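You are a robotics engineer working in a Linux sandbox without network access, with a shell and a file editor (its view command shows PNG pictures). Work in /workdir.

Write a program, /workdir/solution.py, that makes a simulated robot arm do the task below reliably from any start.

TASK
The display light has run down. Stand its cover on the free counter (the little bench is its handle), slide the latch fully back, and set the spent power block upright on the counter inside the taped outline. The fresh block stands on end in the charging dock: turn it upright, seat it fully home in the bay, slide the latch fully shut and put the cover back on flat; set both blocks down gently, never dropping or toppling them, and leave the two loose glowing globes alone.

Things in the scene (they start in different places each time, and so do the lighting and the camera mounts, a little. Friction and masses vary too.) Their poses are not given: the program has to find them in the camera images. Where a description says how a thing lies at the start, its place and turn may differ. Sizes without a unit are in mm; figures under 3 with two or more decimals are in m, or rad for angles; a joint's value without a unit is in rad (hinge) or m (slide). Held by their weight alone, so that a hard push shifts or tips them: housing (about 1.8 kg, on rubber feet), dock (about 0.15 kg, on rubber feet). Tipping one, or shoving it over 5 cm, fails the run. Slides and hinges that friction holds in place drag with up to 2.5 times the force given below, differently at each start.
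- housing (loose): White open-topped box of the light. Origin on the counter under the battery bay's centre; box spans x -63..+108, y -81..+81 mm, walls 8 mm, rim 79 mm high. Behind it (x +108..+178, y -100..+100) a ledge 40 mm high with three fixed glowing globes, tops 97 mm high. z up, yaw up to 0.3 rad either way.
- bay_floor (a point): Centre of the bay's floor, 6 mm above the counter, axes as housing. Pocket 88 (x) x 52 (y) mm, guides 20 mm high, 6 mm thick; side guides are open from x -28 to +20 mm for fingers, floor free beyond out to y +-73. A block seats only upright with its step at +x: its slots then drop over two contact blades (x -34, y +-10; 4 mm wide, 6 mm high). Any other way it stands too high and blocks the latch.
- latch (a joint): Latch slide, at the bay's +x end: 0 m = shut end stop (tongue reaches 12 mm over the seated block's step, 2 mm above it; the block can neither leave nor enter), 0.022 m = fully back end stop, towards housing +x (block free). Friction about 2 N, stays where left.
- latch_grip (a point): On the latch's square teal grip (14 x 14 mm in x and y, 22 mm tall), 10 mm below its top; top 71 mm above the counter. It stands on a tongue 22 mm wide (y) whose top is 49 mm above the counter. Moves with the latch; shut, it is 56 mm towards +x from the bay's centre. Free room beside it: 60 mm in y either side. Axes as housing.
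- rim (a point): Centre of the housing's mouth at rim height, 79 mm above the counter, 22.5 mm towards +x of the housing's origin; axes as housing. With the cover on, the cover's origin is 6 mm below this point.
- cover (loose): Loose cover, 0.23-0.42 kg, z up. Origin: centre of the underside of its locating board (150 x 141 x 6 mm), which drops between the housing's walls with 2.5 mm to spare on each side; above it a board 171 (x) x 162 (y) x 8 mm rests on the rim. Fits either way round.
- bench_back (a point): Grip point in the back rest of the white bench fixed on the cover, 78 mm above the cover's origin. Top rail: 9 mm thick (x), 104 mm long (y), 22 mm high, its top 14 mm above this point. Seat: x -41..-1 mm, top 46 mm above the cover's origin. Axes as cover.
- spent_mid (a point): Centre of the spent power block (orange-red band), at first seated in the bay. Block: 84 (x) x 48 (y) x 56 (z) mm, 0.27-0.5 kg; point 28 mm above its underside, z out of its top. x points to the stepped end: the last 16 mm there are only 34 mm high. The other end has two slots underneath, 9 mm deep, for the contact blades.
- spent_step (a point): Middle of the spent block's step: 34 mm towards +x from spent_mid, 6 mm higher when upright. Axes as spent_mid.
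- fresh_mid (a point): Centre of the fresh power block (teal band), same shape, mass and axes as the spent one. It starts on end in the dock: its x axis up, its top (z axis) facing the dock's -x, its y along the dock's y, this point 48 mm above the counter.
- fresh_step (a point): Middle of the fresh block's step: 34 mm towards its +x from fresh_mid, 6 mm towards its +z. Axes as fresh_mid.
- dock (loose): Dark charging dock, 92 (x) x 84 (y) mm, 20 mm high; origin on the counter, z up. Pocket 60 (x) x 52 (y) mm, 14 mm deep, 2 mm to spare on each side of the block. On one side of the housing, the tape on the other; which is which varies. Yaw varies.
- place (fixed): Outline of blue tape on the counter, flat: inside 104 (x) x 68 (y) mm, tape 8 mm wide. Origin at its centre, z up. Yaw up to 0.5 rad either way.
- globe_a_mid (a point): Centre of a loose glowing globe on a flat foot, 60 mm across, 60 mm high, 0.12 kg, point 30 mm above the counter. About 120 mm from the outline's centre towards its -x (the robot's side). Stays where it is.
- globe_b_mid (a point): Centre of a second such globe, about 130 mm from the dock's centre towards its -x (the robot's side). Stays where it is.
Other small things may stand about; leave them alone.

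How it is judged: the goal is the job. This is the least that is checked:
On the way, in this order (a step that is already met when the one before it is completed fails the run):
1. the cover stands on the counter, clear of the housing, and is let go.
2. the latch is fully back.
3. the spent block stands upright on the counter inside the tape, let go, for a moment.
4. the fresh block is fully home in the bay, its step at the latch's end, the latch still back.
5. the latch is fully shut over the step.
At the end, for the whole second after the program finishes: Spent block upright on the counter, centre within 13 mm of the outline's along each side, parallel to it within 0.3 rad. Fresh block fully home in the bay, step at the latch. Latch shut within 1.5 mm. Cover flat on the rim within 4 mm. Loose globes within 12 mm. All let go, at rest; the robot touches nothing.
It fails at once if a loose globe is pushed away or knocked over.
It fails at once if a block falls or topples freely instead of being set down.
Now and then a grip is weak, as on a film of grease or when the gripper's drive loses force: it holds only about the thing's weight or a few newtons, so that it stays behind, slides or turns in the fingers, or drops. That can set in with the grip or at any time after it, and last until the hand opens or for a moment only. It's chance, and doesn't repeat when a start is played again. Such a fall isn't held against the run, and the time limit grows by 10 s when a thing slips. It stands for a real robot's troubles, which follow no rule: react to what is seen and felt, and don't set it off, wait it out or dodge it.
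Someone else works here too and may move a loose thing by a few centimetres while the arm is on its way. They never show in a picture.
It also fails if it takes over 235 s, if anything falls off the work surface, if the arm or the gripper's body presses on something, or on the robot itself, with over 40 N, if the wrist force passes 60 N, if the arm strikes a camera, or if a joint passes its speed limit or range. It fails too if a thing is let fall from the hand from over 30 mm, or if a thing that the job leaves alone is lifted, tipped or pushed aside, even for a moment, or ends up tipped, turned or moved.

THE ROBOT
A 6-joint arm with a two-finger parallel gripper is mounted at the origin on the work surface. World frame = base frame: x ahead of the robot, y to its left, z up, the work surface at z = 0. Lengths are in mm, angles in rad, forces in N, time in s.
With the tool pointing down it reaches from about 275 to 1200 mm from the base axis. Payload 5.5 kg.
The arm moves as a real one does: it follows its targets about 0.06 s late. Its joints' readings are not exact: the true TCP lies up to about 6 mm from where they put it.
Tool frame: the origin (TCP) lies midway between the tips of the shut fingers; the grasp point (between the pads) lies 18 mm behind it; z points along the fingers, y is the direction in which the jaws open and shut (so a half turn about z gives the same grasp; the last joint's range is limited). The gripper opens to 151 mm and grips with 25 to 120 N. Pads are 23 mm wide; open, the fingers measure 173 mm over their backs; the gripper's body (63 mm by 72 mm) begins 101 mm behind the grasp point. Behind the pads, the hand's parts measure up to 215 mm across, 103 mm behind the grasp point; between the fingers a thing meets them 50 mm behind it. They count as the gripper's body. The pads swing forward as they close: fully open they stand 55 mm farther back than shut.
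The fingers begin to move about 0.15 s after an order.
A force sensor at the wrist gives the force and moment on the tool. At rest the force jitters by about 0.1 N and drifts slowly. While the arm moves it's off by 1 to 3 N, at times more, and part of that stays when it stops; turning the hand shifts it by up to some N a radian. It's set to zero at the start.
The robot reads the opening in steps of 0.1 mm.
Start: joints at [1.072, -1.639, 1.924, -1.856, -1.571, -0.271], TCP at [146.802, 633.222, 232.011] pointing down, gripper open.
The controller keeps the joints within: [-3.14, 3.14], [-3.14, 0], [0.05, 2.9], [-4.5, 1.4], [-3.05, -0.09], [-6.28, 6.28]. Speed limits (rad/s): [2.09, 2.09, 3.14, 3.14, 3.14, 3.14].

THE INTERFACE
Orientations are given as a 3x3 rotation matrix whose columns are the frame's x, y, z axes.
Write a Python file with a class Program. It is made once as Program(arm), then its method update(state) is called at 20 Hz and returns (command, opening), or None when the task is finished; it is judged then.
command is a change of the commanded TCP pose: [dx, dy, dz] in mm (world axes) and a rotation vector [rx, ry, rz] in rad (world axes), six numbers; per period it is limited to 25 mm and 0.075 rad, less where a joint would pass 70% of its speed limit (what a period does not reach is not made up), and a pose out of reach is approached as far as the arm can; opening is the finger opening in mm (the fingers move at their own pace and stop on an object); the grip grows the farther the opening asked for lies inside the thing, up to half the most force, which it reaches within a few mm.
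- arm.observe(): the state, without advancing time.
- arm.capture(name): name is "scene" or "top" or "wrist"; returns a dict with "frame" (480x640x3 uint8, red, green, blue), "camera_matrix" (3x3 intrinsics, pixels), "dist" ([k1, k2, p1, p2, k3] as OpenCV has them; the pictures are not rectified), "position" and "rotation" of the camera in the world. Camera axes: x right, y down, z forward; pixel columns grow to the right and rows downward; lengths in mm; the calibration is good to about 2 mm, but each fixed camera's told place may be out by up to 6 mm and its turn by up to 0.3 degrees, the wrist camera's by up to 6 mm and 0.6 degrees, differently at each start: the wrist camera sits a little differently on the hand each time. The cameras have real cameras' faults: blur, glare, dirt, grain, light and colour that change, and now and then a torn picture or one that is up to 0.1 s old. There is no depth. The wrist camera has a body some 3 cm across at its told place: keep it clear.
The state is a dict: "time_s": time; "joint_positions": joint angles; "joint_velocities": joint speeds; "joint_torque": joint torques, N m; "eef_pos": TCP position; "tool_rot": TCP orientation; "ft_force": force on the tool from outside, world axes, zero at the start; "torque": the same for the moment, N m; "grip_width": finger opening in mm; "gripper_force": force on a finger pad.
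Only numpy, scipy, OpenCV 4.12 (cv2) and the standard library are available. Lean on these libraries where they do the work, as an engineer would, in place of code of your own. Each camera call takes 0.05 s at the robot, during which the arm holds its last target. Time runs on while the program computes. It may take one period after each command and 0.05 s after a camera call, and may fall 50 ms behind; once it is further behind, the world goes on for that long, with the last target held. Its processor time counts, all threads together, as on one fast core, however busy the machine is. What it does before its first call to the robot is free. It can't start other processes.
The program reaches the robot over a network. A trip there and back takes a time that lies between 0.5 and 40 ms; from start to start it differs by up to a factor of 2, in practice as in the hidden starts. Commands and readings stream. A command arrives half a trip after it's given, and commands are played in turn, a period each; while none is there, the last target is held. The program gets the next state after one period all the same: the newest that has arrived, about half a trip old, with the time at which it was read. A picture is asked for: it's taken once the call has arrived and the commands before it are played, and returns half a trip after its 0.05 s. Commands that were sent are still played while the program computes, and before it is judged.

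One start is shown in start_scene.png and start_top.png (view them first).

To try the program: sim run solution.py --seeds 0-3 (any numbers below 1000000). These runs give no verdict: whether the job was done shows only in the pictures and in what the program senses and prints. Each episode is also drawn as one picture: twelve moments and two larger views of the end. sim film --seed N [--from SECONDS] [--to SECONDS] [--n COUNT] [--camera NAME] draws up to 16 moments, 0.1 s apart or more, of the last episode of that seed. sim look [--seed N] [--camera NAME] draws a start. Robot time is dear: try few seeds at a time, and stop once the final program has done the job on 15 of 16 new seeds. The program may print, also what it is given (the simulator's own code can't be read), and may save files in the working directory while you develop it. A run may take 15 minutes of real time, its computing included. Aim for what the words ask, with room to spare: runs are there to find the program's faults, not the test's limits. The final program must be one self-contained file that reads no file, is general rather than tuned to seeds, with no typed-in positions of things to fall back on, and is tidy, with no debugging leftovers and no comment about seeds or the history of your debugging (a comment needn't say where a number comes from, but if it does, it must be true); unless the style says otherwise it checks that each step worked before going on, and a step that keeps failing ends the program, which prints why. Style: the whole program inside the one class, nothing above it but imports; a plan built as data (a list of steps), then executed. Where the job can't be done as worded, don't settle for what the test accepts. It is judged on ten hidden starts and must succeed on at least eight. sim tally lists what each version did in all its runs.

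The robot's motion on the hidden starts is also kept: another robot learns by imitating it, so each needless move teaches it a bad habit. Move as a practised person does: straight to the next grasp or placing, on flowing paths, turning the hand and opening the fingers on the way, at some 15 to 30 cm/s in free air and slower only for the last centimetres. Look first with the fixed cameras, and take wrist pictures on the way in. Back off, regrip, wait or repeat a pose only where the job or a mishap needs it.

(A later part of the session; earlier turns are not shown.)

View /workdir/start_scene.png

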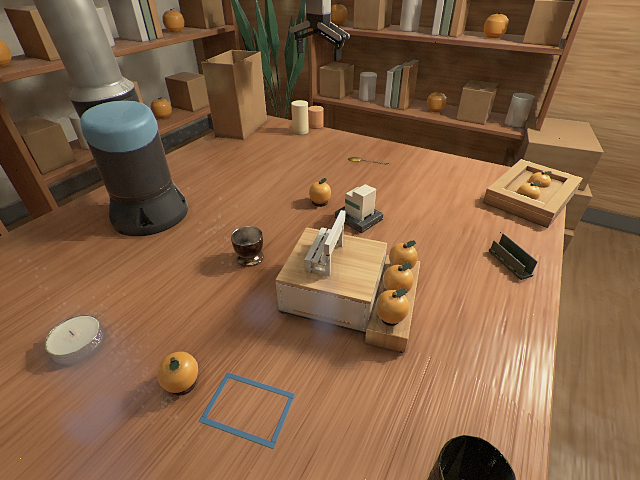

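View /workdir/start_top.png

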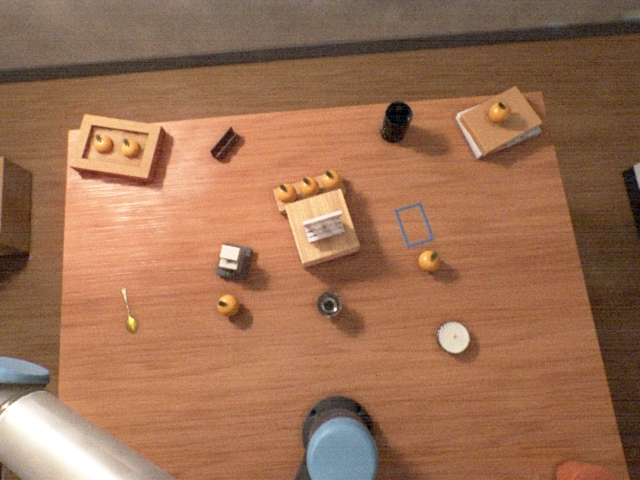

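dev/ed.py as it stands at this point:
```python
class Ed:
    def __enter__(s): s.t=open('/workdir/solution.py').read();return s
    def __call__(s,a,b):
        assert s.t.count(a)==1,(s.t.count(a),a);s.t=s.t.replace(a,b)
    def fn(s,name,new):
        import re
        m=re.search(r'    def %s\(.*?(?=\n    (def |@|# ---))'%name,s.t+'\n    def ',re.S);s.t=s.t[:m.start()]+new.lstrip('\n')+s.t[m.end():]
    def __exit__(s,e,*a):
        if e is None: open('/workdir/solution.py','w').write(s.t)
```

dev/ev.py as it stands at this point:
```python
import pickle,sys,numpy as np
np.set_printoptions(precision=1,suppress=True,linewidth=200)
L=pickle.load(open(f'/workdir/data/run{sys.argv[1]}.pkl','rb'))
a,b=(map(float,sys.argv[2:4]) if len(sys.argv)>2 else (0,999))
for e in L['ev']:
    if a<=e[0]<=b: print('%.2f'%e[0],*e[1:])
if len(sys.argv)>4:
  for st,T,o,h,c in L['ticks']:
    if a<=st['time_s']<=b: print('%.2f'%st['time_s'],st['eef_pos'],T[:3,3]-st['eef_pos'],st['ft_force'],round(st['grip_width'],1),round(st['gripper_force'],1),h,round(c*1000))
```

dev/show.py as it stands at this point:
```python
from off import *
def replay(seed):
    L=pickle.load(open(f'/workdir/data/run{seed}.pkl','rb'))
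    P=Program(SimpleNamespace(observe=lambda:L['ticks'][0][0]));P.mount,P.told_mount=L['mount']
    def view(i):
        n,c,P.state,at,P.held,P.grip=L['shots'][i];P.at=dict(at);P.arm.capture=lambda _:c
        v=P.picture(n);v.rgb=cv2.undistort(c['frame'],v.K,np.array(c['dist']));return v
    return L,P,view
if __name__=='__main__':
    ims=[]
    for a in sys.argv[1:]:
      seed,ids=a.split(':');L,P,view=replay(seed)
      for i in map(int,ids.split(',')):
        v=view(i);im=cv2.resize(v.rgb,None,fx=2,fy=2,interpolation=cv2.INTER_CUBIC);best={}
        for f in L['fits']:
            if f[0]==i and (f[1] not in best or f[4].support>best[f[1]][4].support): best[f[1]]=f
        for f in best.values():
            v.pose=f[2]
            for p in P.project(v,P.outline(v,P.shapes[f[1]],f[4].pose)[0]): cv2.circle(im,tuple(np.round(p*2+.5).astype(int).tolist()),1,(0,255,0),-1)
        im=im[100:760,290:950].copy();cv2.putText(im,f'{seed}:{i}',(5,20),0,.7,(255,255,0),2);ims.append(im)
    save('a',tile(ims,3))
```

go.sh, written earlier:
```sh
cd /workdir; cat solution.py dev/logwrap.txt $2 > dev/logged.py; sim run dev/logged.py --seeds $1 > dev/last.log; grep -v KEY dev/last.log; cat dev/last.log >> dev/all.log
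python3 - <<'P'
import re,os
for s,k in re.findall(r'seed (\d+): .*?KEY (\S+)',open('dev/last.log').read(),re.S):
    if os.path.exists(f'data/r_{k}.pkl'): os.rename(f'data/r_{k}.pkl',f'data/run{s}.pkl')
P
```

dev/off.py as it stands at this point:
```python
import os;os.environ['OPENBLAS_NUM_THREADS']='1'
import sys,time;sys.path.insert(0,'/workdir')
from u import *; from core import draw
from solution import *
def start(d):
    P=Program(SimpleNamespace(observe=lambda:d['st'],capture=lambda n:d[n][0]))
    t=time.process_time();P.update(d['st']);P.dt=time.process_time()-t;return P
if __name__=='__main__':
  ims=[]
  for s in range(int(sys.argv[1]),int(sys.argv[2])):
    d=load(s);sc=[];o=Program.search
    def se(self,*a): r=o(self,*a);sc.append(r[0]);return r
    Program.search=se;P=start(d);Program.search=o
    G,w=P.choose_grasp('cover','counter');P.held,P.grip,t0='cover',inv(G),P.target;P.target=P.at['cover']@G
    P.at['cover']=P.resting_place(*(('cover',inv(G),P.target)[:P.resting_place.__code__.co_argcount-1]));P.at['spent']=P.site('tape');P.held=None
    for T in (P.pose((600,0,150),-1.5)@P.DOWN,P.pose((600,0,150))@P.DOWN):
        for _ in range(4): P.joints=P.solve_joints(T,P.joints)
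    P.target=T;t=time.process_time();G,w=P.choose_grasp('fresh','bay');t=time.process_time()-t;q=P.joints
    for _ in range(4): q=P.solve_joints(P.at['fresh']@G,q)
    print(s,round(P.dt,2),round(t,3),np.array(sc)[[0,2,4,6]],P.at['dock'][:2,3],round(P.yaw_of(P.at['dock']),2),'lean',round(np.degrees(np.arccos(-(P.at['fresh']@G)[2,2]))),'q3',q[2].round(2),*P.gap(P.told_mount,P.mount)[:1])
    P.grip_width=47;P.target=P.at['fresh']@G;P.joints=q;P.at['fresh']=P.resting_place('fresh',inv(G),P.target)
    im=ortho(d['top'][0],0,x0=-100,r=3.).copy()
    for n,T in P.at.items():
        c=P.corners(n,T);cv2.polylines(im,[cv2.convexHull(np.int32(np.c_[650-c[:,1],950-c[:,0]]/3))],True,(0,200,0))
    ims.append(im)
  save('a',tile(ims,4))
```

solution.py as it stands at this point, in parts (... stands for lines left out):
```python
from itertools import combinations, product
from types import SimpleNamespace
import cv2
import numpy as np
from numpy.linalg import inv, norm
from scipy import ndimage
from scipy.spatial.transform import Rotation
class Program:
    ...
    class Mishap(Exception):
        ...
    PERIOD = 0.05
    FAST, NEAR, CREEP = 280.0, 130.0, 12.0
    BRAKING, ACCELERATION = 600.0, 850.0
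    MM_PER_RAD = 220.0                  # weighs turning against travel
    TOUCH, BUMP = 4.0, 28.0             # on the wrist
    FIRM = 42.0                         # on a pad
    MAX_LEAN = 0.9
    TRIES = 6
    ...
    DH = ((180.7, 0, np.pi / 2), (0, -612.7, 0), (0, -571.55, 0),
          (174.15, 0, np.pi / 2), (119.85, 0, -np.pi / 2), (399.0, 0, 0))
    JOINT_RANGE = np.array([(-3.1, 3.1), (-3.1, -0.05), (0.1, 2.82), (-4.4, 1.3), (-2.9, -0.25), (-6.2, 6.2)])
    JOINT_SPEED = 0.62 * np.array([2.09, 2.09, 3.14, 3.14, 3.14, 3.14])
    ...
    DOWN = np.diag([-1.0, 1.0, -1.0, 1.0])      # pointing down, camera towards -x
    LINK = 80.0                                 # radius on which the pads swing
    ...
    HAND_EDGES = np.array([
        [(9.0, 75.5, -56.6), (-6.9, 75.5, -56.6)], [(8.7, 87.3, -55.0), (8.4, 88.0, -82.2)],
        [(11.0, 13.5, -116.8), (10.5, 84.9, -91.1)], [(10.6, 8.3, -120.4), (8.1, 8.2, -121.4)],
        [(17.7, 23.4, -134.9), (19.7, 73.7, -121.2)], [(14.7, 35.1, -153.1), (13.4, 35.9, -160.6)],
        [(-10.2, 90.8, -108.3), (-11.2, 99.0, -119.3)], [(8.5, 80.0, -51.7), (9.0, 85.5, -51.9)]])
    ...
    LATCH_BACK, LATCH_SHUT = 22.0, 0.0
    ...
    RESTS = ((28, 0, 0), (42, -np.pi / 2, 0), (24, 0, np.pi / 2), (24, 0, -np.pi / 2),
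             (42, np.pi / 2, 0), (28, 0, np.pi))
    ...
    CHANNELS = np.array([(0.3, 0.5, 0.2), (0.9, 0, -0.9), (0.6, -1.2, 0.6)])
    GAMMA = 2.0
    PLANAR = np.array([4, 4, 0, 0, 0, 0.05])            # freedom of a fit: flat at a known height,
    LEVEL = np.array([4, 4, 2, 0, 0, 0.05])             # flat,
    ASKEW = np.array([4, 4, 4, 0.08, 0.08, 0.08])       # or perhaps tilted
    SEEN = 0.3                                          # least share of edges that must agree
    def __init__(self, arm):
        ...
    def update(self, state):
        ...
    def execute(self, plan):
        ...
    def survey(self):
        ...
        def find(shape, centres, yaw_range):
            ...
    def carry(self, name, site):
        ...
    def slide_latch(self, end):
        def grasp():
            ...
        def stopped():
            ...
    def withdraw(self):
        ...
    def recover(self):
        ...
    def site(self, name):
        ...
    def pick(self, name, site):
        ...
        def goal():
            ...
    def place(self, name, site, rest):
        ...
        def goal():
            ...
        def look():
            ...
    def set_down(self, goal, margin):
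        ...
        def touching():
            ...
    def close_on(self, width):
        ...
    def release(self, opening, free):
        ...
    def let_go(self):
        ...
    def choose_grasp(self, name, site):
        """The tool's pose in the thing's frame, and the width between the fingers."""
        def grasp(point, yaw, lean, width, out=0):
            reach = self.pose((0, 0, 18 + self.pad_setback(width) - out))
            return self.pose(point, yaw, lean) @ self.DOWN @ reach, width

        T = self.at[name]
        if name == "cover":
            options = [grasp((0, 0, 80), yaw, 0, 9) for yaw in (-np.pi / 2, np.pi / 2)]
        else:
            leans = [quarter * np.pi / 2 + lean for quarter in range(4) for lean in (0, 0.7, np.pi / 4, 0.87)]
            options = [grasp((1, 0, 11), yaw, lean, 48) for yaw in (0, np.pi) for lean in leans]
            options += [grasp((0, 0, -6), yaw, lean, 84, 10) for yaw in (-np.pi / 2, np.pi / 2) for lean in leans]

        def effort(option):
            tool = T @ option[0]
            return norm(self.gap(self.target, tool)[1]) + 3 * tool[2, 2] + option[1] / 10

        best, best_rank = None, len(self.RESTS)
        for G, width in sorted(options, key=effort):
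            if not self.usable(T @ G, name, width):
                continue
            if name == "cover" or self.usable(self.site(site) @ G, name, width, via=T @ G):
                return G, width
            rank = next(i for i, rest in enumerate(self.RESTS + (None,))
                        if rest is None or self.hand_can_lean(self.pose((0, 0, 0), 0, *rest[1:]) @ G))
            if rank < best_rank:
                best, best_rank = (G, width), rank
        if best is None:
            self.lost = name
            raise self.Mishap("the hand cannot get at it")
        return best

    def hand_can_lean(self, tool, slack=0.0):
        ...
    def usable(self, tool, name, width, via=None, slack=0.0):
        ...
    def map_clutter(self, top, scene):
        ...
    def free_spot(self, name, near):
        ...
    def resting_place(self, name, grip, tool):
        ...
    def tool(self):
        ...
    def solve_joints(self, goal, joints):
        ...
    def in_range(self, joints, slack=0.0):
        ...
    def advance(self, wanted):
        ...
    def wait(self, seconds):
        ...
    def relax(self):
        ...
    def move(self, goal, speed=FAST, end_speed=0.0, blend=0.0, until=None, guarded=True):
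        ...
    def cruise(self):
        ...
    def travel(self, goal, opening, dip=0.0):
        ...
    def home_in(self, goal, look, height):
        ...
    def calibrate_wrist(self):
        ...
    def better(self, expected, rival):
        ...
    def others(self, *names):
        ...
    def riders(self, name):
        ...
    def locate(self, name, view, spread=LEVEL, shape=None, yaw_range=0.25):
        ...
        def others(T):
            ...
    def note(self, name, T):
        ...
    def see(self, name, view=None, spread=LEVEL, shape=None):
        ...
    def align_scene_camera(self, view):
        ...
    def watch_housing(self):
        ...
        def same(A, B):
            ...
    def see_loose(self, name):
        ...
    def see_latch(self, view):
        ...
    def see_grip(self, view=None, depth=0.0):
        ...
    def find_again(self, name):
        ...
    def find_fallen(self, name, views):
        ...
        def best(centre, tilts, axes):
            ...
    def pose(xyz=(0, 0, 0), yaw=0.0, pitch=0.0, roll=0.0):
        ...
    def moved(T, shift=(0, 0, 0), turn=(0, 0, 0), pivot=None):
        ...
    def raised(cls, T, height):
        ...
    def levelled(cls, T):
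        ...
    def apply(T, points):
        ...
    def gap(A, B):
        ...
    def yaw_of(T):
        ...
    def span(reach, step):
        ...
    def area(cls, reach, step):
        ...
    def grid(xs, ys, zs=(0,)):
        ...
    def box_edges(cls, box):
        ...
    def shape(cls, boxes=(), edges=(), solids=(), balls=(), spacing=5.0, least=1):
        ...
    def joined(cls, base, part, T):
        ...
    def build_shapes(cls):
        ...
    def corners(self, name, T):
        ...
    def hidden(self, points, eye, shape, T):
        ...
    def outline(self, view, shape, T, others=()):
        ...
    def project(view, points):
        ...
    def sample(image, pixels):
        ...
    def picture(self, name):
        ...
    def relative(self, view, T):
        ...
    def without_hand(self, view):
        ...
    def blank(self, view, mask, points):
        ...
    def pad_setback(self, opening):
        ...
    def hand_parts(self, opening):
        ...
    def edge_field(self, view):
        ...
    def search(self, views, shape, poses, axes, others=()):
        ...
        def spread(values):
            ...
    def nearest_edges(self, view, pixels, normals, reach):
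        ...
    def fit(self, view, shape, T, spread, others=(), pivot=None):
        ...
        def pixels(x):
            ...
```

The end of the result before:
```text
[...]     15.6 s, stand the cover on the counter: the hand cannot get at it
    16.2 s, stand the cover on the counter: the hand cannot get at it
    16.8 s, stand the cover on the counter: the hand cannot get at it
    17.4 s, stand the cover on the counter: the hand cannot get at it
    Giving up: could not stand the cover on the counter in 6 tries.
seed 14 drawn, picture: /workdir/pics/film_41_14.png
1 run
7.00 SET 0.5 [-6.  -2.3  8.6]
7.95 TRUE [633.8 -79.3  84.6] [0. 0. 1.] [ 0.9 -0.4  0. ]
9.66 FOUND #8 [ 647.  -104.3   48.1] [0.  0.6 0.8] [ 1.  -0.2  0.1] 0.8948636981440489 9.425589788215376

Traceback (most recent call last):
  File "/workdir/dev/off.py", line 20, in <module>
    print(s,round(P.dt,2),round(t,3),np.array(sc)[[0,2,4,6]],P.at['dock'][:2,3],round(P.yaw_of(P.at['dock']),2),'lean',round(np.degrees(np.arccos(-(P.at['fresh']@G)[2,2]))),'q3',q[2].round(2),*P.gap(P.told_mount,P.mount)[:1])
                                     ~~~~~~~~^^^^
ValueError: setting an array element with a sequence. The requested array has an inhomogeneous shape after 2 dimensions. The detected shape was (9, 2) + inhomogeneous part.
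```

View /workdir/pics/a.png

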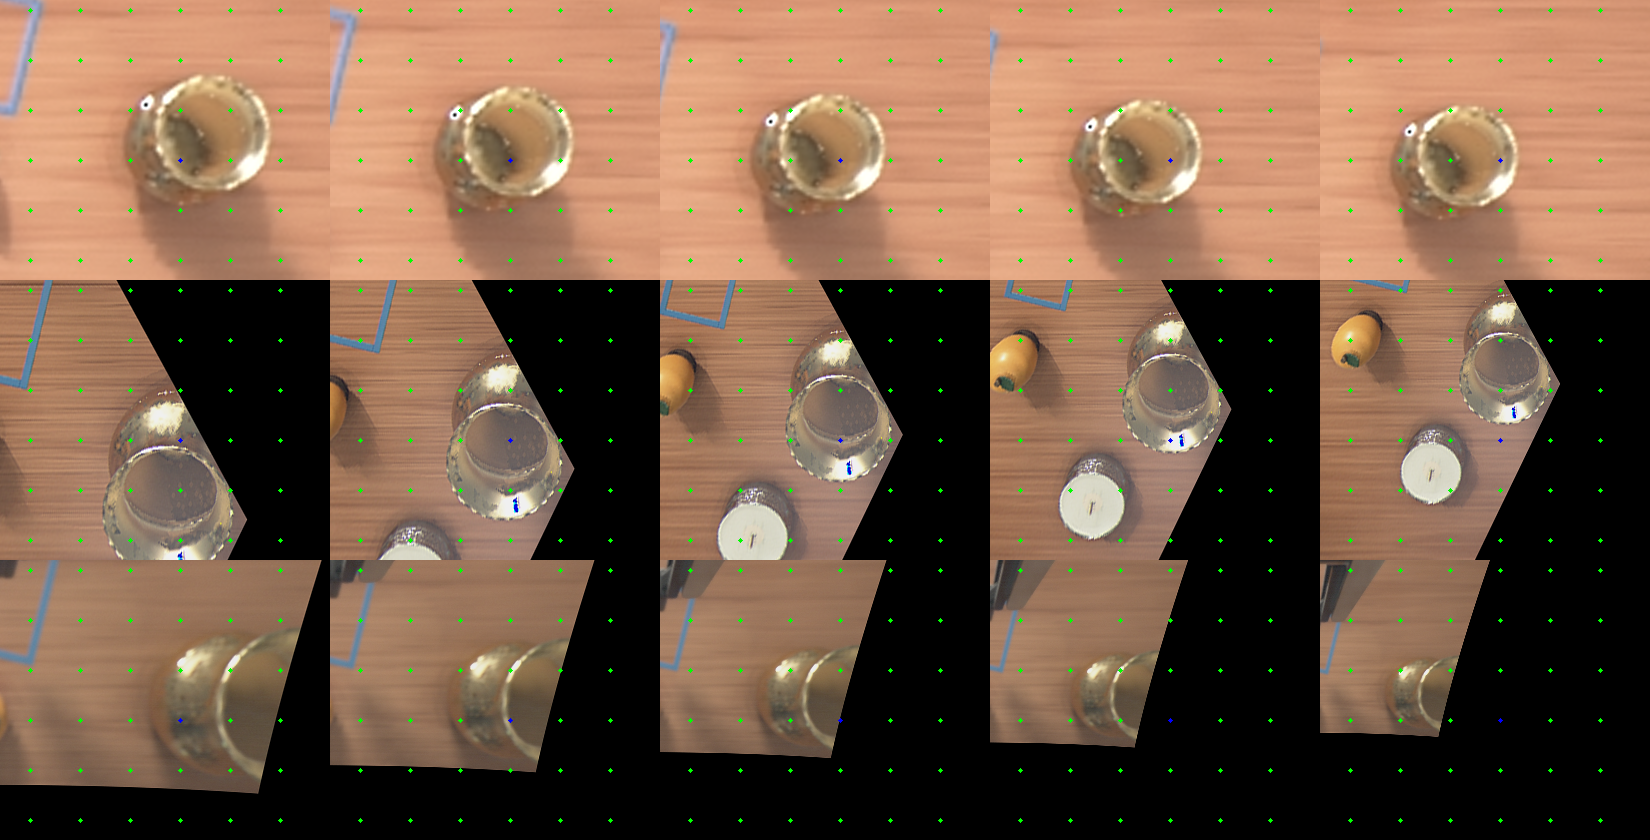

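```bash
cd /workdir/dev; python3 - <<'E'
from ed import Ed
with Ed() as e:
    e("[grasp((0, 0, 80), yaw, 0, 9) for yaw in (-np.pi / 2, np.pi / 2)]","[grasp((0, 0, 80), yaw, lean, 9) for yaw in (-np.pi / 2, np.pi / 2) for lean in (0, -0.3, 0.3)]")
    e("return norm(self.gap(self.target, tool)[1]) + 3","return abs(self.gap(self.target, tool)[1][2]) / 2 + 3")
E
sed -i 's/sc.append(r\[0\])/sc.append(r[0][0])/' off.py; python3 off.py 0 16 | cut -c1-80; sh go.sh 14 dev/inj2.txt; for s in 14; do python3 ev.py $s | grep -E "TRUE|SET|FOUND"; echo; done
```

View /workdir/pics/a.png

```text
0 0.48 0.052 [0.56 0.47 0.34 0.36] [ 482. -225.] -0.14 lean 0 q3 2.37 [ 2.43 -2.
1 0.43 0.017 [0.53 0.62 0.4  0.47] [518. 291.] -0.06 lean 40 q3 2.67 [1.65 3.78 
2 0.4 0.018 [0.59 0.52 0.39 0.41] [ 524. -282.] 0.06 lean 40 q3 2.67 [ 4.42 -0.7
3 0.4 0.018 [0.57 0.63 0.4  0.5 ] [473. 312.] 0.38 lean 40 q3 2.82 [-1.04 -0.87 
4 0.42 0.019 [0.56 0.59 0.42 0.53] [509. 249.] -0.16 lean 40 q3 2.7 [-2.01  0.08
5 0.4 0.019 [0.59 0.56 0.38 0.31] [ 518. -273.] 0.24 lean 40 q3 2.61 [-4.48 -2.0
6 0.38 0.018 [0.49 0.48 0.35 0.39] [ 518. -339.] 0.2 lean 40 q3 2.54 [-0.69 -2.1
7 0.39 0.017 [0.56 0.58 0.43 0.53] [494. 300.] -0.08 lean 40 q3 2.67 [-0.21  2.2
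8 0.38 0.019 [0.57 0.64 0.41 0.52] [467. 258.] -0.0 lean 40 q3 2.79 [1.18 2.47 0
9 0.39 0.018 [0.56 0.43 0.33 0.38] [ 512. -312.] 0.16 lean 40 q3 2.6 [ 0.3  -2.5
10 0.37 0.018 [0.58 0.59 0.41 0.52] [485. 282.] 0.24 lean 40 q3 2.81 [ 3.53  3.5
11 0.43 0.042 [0.59 0.54 0.41 0.51] [449. 243.] 0.14 lean 0 q3 2.41 [ 4.52 -0.86
12 0.4 0.019 [0.55 0.59 0.42 0.31] [ 536. -219.] 0.1 lean 40 q3 2.72 [-2.81 -0.7
13 0.41 0.017 [0.58 0.56 0.41 0.31] [ 479. -264.] -0.04 lean 40 q3 2.78 [ 0.3  -
14 0.4 0.018 [0.57 0.54 0.35 0.47] [506. 264.] -0.04 lean 40 q3 2.72 [ 2.61 -2.4
15 0.42 0.044 [0.54 0.61 0.41 0.51] [470. 240.] 0.12 lean 0 q3 2.38 [-2.31  4.63
seed 14: ran (68.76 s, 13.47 s of it while the program computed)
  peaks (forces smoothed over 0.04 s; joint_speed as a share of its limit): {'wrist_N': 37.0, 'joint_speed': 0.62}
  printed:
    7.9 s, stand the cover on the counter: staged drop
    35.6 s, set the spent block inside the tape: the way leads out of the arm's range
    48.4 s, seat the fresh block in the bay: staged drop
    56.8 s, seat the fresh block in the bay: it slid in the fingers and was put back
    59.0 s, seat the fresh block in the bay: the hand ran into something
    61.1 s, seat the fresh block in the bay: the hand cannot get at it
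    66.4 s, seat the fresh block in the bay: the hand cannot get at it
    67.1 s, seat the fresh block in the bay: the hand cannot get at it
    Giving up: could not seat the fresh block in the bay in 6 tries.
seed 14 drawn, picture: /workdir/pics/film_42_14.png
1 run
6.91 SET 0.5 [-5.7 -2.7  8. ]
7.86 TRUE [633.9 -79.3  84.5] [0. 0. 1.] [ 0.9 -0.4  0. ]
9.57 FOUND #8 [ 647.1 -104.5   48.1] [0.  0.6 0.8] [ 1.  -0.2  0.1] 0.8965740439514905 9.474431315956785
21.27 SET -0.2 [-1.6 -1.6  3.1]
30.95 SET -0.4 [-0.8  2.2  8.8]
39.14 SET 0.3 [-1.8  2.4 11.9]
47.48 SET -1.2 [ 0.   1.5 12.5]
48.43 TRUE [610.8  26.5  58.4] [0. 0. 1.] [ 0.9 -0.4  0. ]
50.71 FOUND #38 [615.1  22.   56.9] [0.  0.2 1. ] [ 0.9 -0.4  0.1] 0.8978698878247942 9.991976179324144
56.12 SET 3.3 [-2.7  0.   6.2]
61.13 FOUND #50 [617.1  20.   51.1] [0.  0.6 0.8] [ 0.9 -0.4  0.2] 0.8521522307277186 10.475115907097639
```

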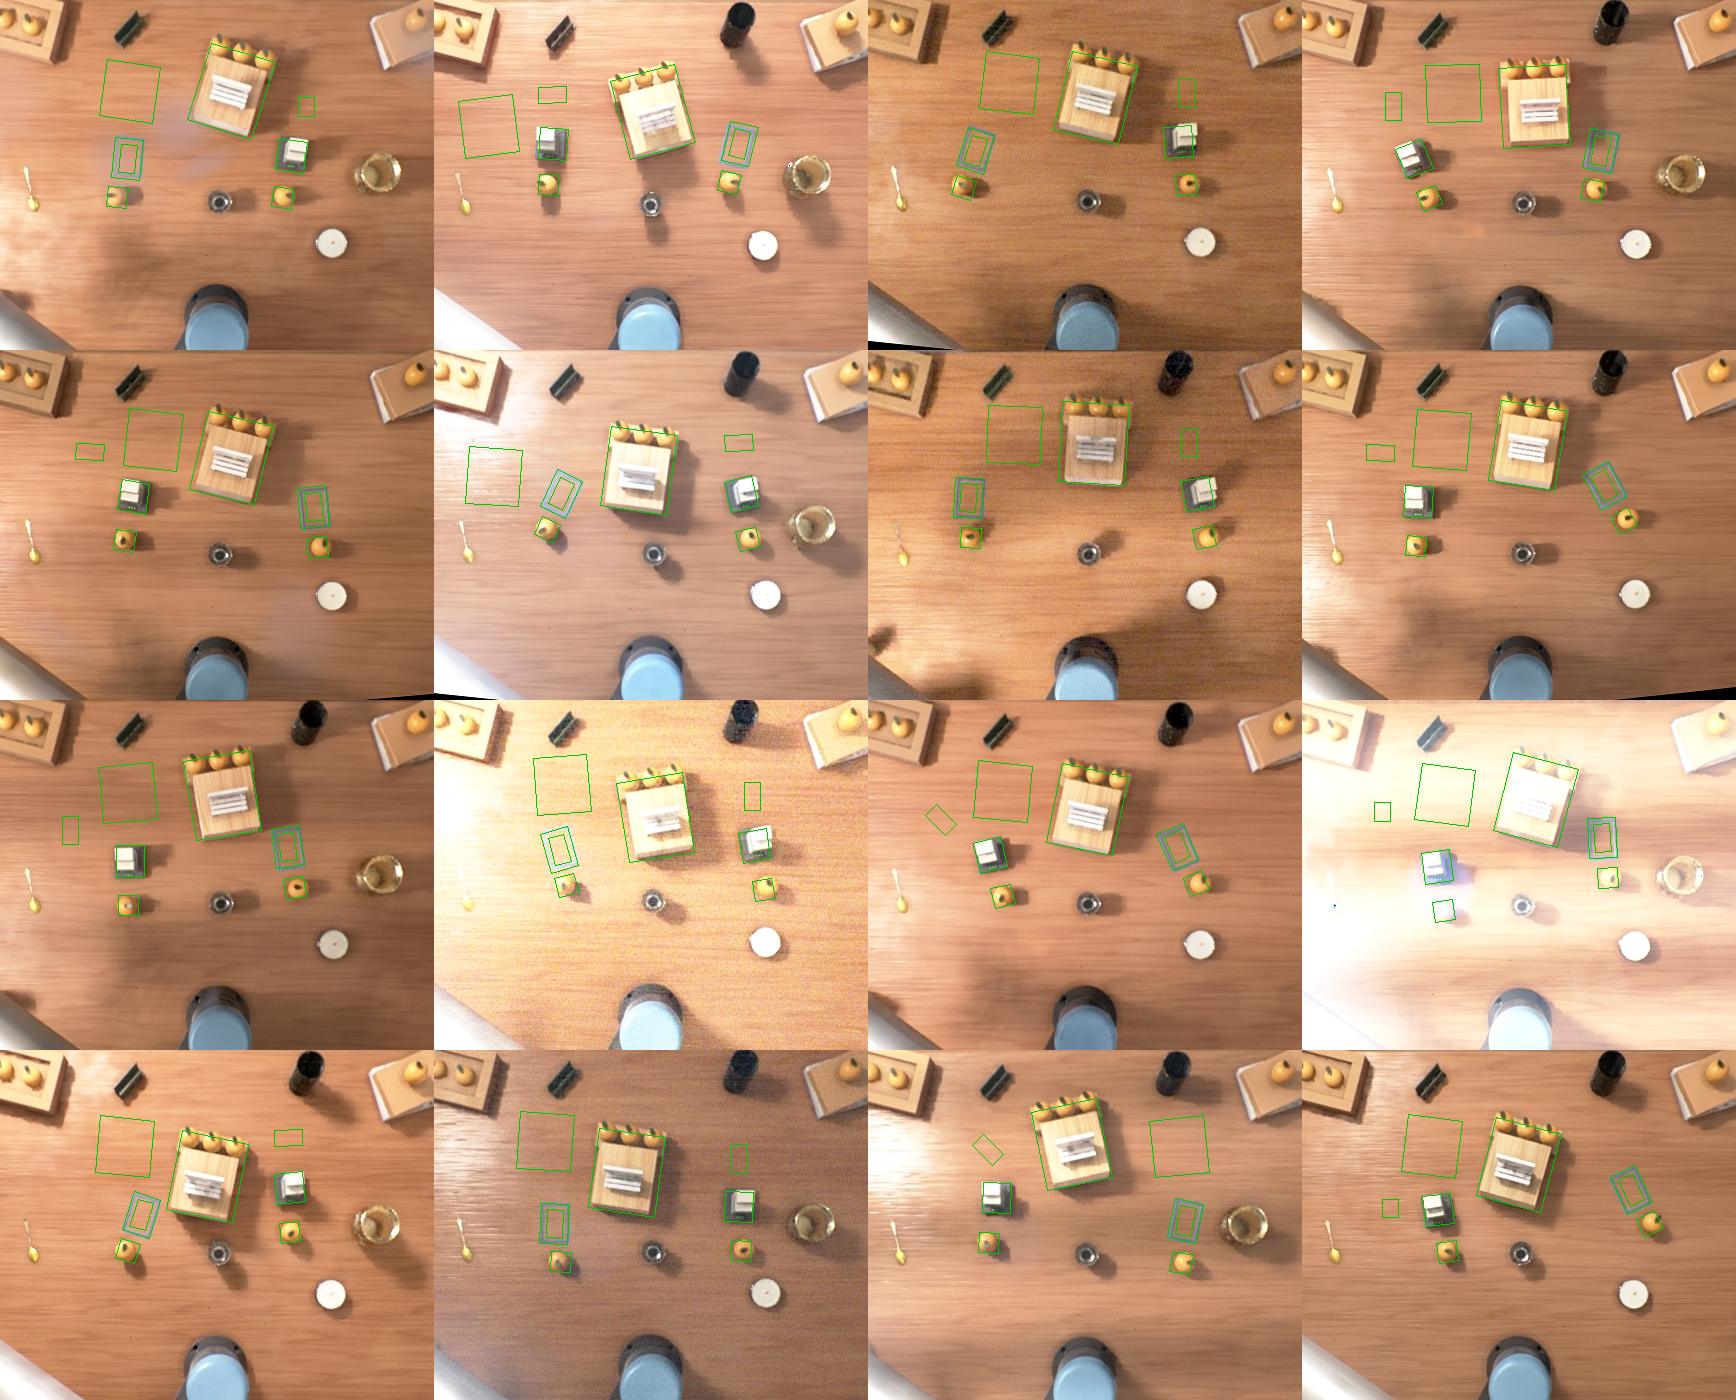

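```bash
cd /workdir/dev; python3 ev.py 14 9 22;python3 ev.py 14 50 62; python3 ev.py 14 53.8 55.2 t; python3 show.py 14:37,40,41,42,43,47
```

View /workdir/pics/a.png

```text
9.57 FOUND #8 [ 647.1 -104.5   48.1] [0.  0.6 0.8] [ 1.  -0.2  0.1] 0.8965740439514905 9.474431315956785
16.60 see cover #9 [ 646.9 -104.6   47.8] d [-0.2 -0.1 -0.2] [-0.  -0.  -0.1] [0.87, 0.87, 0.87] v 166
17.02 see cover #10 [ 646.8 -104.6   47.5] d [-0.1  0.  -0.3] [ 0.  0. -0.] [0.76, 0.76, 0.76] v 80
18.33 CLOSED 6.327999999999999 60 [-0.9 -0.9  5.4]
18.58 grip cover #11 [0.  0.2 0. ] [ 0. -0. -0.] [0.62, 0.69, 0.57, 0.56, 0.67]
19.75 grip cover #12 [-0.2  0.   0. ] [ 0. -0. -0.] [0.68, 0.72, 0.69, 0.7, 0.73]
20.52 grip cover #13 [ 0.1 -0.1  0. ] [-0. -0.  0.] [0.69, 0.68, 0.71, 0.61, 0.72]
21.23 relax [ 665.3 -290.2   67.7] [-1.2 -0.3  1.1]
21.27 SET -0.2 [-1.6 -1.6  3.1]
21.88 see cover #14 [ 665.1 -285.     4.3] d [ 0.1  0.2 -0.5] [-0.1 -0.8 -0.3] [0.78, 0.78, 0.8] v 128
50.71 FOUND #38 [615.1  22.   56.9] [0.  0.2 1. ] [ 0.9 -0.4  0.1] 0.8978698878247942 9.991976179324144
53.12 see housing #39 [616.8  20.    4.1] d [ 0.4  0.5 -0.3] [ 0.   0.  -0.7] [0.55, 0.55, 0.54, 0.56, 0.47, 0.27, 0.36, 0.27, 0.22, 0.55] v 177
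53.12 see fresh #39 [615.   21.9  56.7] d [-0.5 -0.7  0. ] [-0.   0.   0.6] [0.87, 0.86, 0.89] v 177
53.53 see housing #40 [616.5  20.    4.3] d [-0.3  0.   0.2] [0.  0.  0.5] [0.62, 0.62, 0.63] v 79
53.53 see fresh #40 [614.7  22.   56.9] d [0.1 0.1 0. ] [-0.  0.  0.] [0.85, 0.85, 0.85] v 79
54.59 CLOSED 46.556 62 [-2.4  1.8  4.6]
54.84 grip fresh #41 [-1.2  0.1  6.6] [ 0.  -1.3  0. ] [0.52, 0.91, 0.6, 0.6, 0.86]
55.15 grip fresh #42 [-0.   0.1  0. ] [-0.  0.  0.] [0.87, 0.84, 0.71, 0.68, 0.88]
56.07 relax [614.6  24.8  49.8] [-1.   0.3  0.4]
56.12 SET 3.3 [-2.7  0.   6.2]
57.57 scene #43 [-0.6  0.8  0. ] [0.  0.  0.3] 0.81
58.39 see housing #45 [616.2  20.7   4.1] d [-0.2  0.7 -0.3] [0.  0.  0.2] [0.68, 0.68, 0.68] v 140
58.39 see fresh #45 [614.6  23.1  53.1] d [ 0.7 -2.   0. ] [ 0. -0.  2.] [0.73, 0.66, 0.7] v 140
58.60 see housing #46 [616.1  20.8   3.9] d [-0.1  0.1 -0.2] [ 0.  0. -0.] [0.69, 0.69, 0.69] v 63
58.60 see fresh #46 [614.5  22.6  53. ] d [ 0.  -0.6  0. ] [0.  0.  0.4] [0.7, 0.67, 0.68] v 63
58.96 relax [602.9  18.   73.2] [ 11.2 -18.7  27.6]
59.81 scene #47 [-0.9  1.3  0. ] [ 0.   0.  -0.2] 0.74
61.13 FOUND #50 [617.1  20.   51.1] [0.  0.6 0.8] [ 0.9 -0.4  0.2] 0.8521522307277186 10.475115907097639
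54.59 CLOSED 46.556 62 [-2.4  1.8  4.6]
54.84 grip fresh #41 [-1.2  0.1  6.6] [ 0.  -1.3  0. ] [0.52, 0.91, 0.6, 0.6, 0.86]
55.15 grip fresh #42 [-0.   0.1  0. ] [-0.  0.  0.] [0.87, 0.84, 0.71, 0.68, 0.88]
53.84 [615.1  24.5  80.4] [ -0.2   0.1 -15. ] [-0.5  0.1 -0.5] 69.9 0.0 None 0
53.89 [615.   24.5  73.8] [ -0.1   0.1 -14.9] [ 0.9  0.8 -0. ] 69.9 0.0 None 1
53.94 [615.   24.6  67.3] [ -0.1   0.1 -13.8] [0.3 1.7 0.3] 69.9 0.0 None 1
53.99 [615.   24.6  60.9] [ -0.1   0.1 -11.3] [ 0.5  0.5 -0.3] 69.9 0.0 None 0
54.04 [614.8  24.7  55.2] [ 0.   0.  -7.9] [ 0.3 -0.7 -0.7] 69.9 0.0 None 0
54.09 [614.6  24.8  50.7] [ 0.2 -0.  -4.2] [-0.1 -0.1 -1.3] 69.9 0.0 None 1
54.14 [614.5  24.9  47.8] [ 0.3 -0.1 -1.3] [-0.3 -0.3 -1.2] 69.9 0.0 None 0
54.19 [614.4  24.9  46.5] [ 0.4 -0.1  0. ] [ 0.1  0.4 -0.6] 69.9 0.0 None 0
54.24 [614.5  24.8  46.2] [ 0.3 -0.1  0.3] [ 0.1  0.1 -0.2] 69.9 0.0 None 0
54.29 [614.7  24.8  46.3] [ 0.1 -0.   0.2] [-0.1  0.3  0.1] 69.9 0.0 None 0
54.34 [614.8  24.8  46.4] [ 0.  -0.   0.1] [ 0.   0.2 -0.1] 65.0 0.0 None 0
54.39 [614.8  24.8  46.5] [0. 0. 0.] [ 0.   0.3 -0.1] 57.1 0.0 None 0
54.44 [614.8  24.7  46.5] [-0.  0.  0.] [ 2.7 -4.8 -1.5] 49.0 3.7 None 0
54.49 [614.9  24.9  46.6] [-0.1 -0.1 -0.1] [-2.6  1.5  5.1] 46.6 62.1 None 1
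54.54 [614.8  24.9  46.7] [-0.  -0.2 -0.1] [-2.4  1.6  4.6] 46.6 62.0 None 0
54.59 [614.8  24.9  46.7] [-0.  -0.2  2. ] [-2.4  1.8  4.6] 46.6 62.0 fresh 1
54.64 [614.8  24.8  46.8] [ 0.  -0.1  6.1] [ 0.5  0.  -2.6] 46.6 61.9 fresh 0
54.69 [614.5  24.8  48. ] [ 0.3 -0.1 11.3] [ 0.7 -1.7 -6.4] 47.3 27.1 fresh 0
54.74 [614.4  24.8  51.4] [ 0.4 -0.  14.3] [ 0.8  1.2 -9.7] 46.2 69.9 fresh 0
54.79 [614.1  24.9  56.8] [ 0.7 -0.2 15.5] [-0.4 -0.3 -5.9] 46.2 70.0 fresh 0
54.84 [614.2  24.9  63.2] [ 0.6 -0.1 13.4] [ 0.1  0.  -4.6] 46.2 70.0 fresh 43
54.95 [615.1  24.6  72.7] [-0.3  0.1  6.2] [ 1.1  0.  -6.4] 46.2 70.1 fresh 0
55.00 [614.5  24.8  75.2] [ 0.3 -0.1  3.9] [-0.7  1.  -4.8] 46.2 70.1 fresh 0
55.05 [614.6  24.8  77.8] [ 0.2 -0.   1.3] [ 0.3  0.2 -2.2] 46.2 70.1 fresh 0
55.10 [614.8  24.7  78.9] [0.  0.  0.2] [ 0.4  0.1 -3.6] 46.2 70.1 fresh 0
55.15 [614.8  24.7  79. ] [ 0.1  0.  -2.1] [-0.5  0.1 -4.6] 46.2 70.1 fresh 28
```

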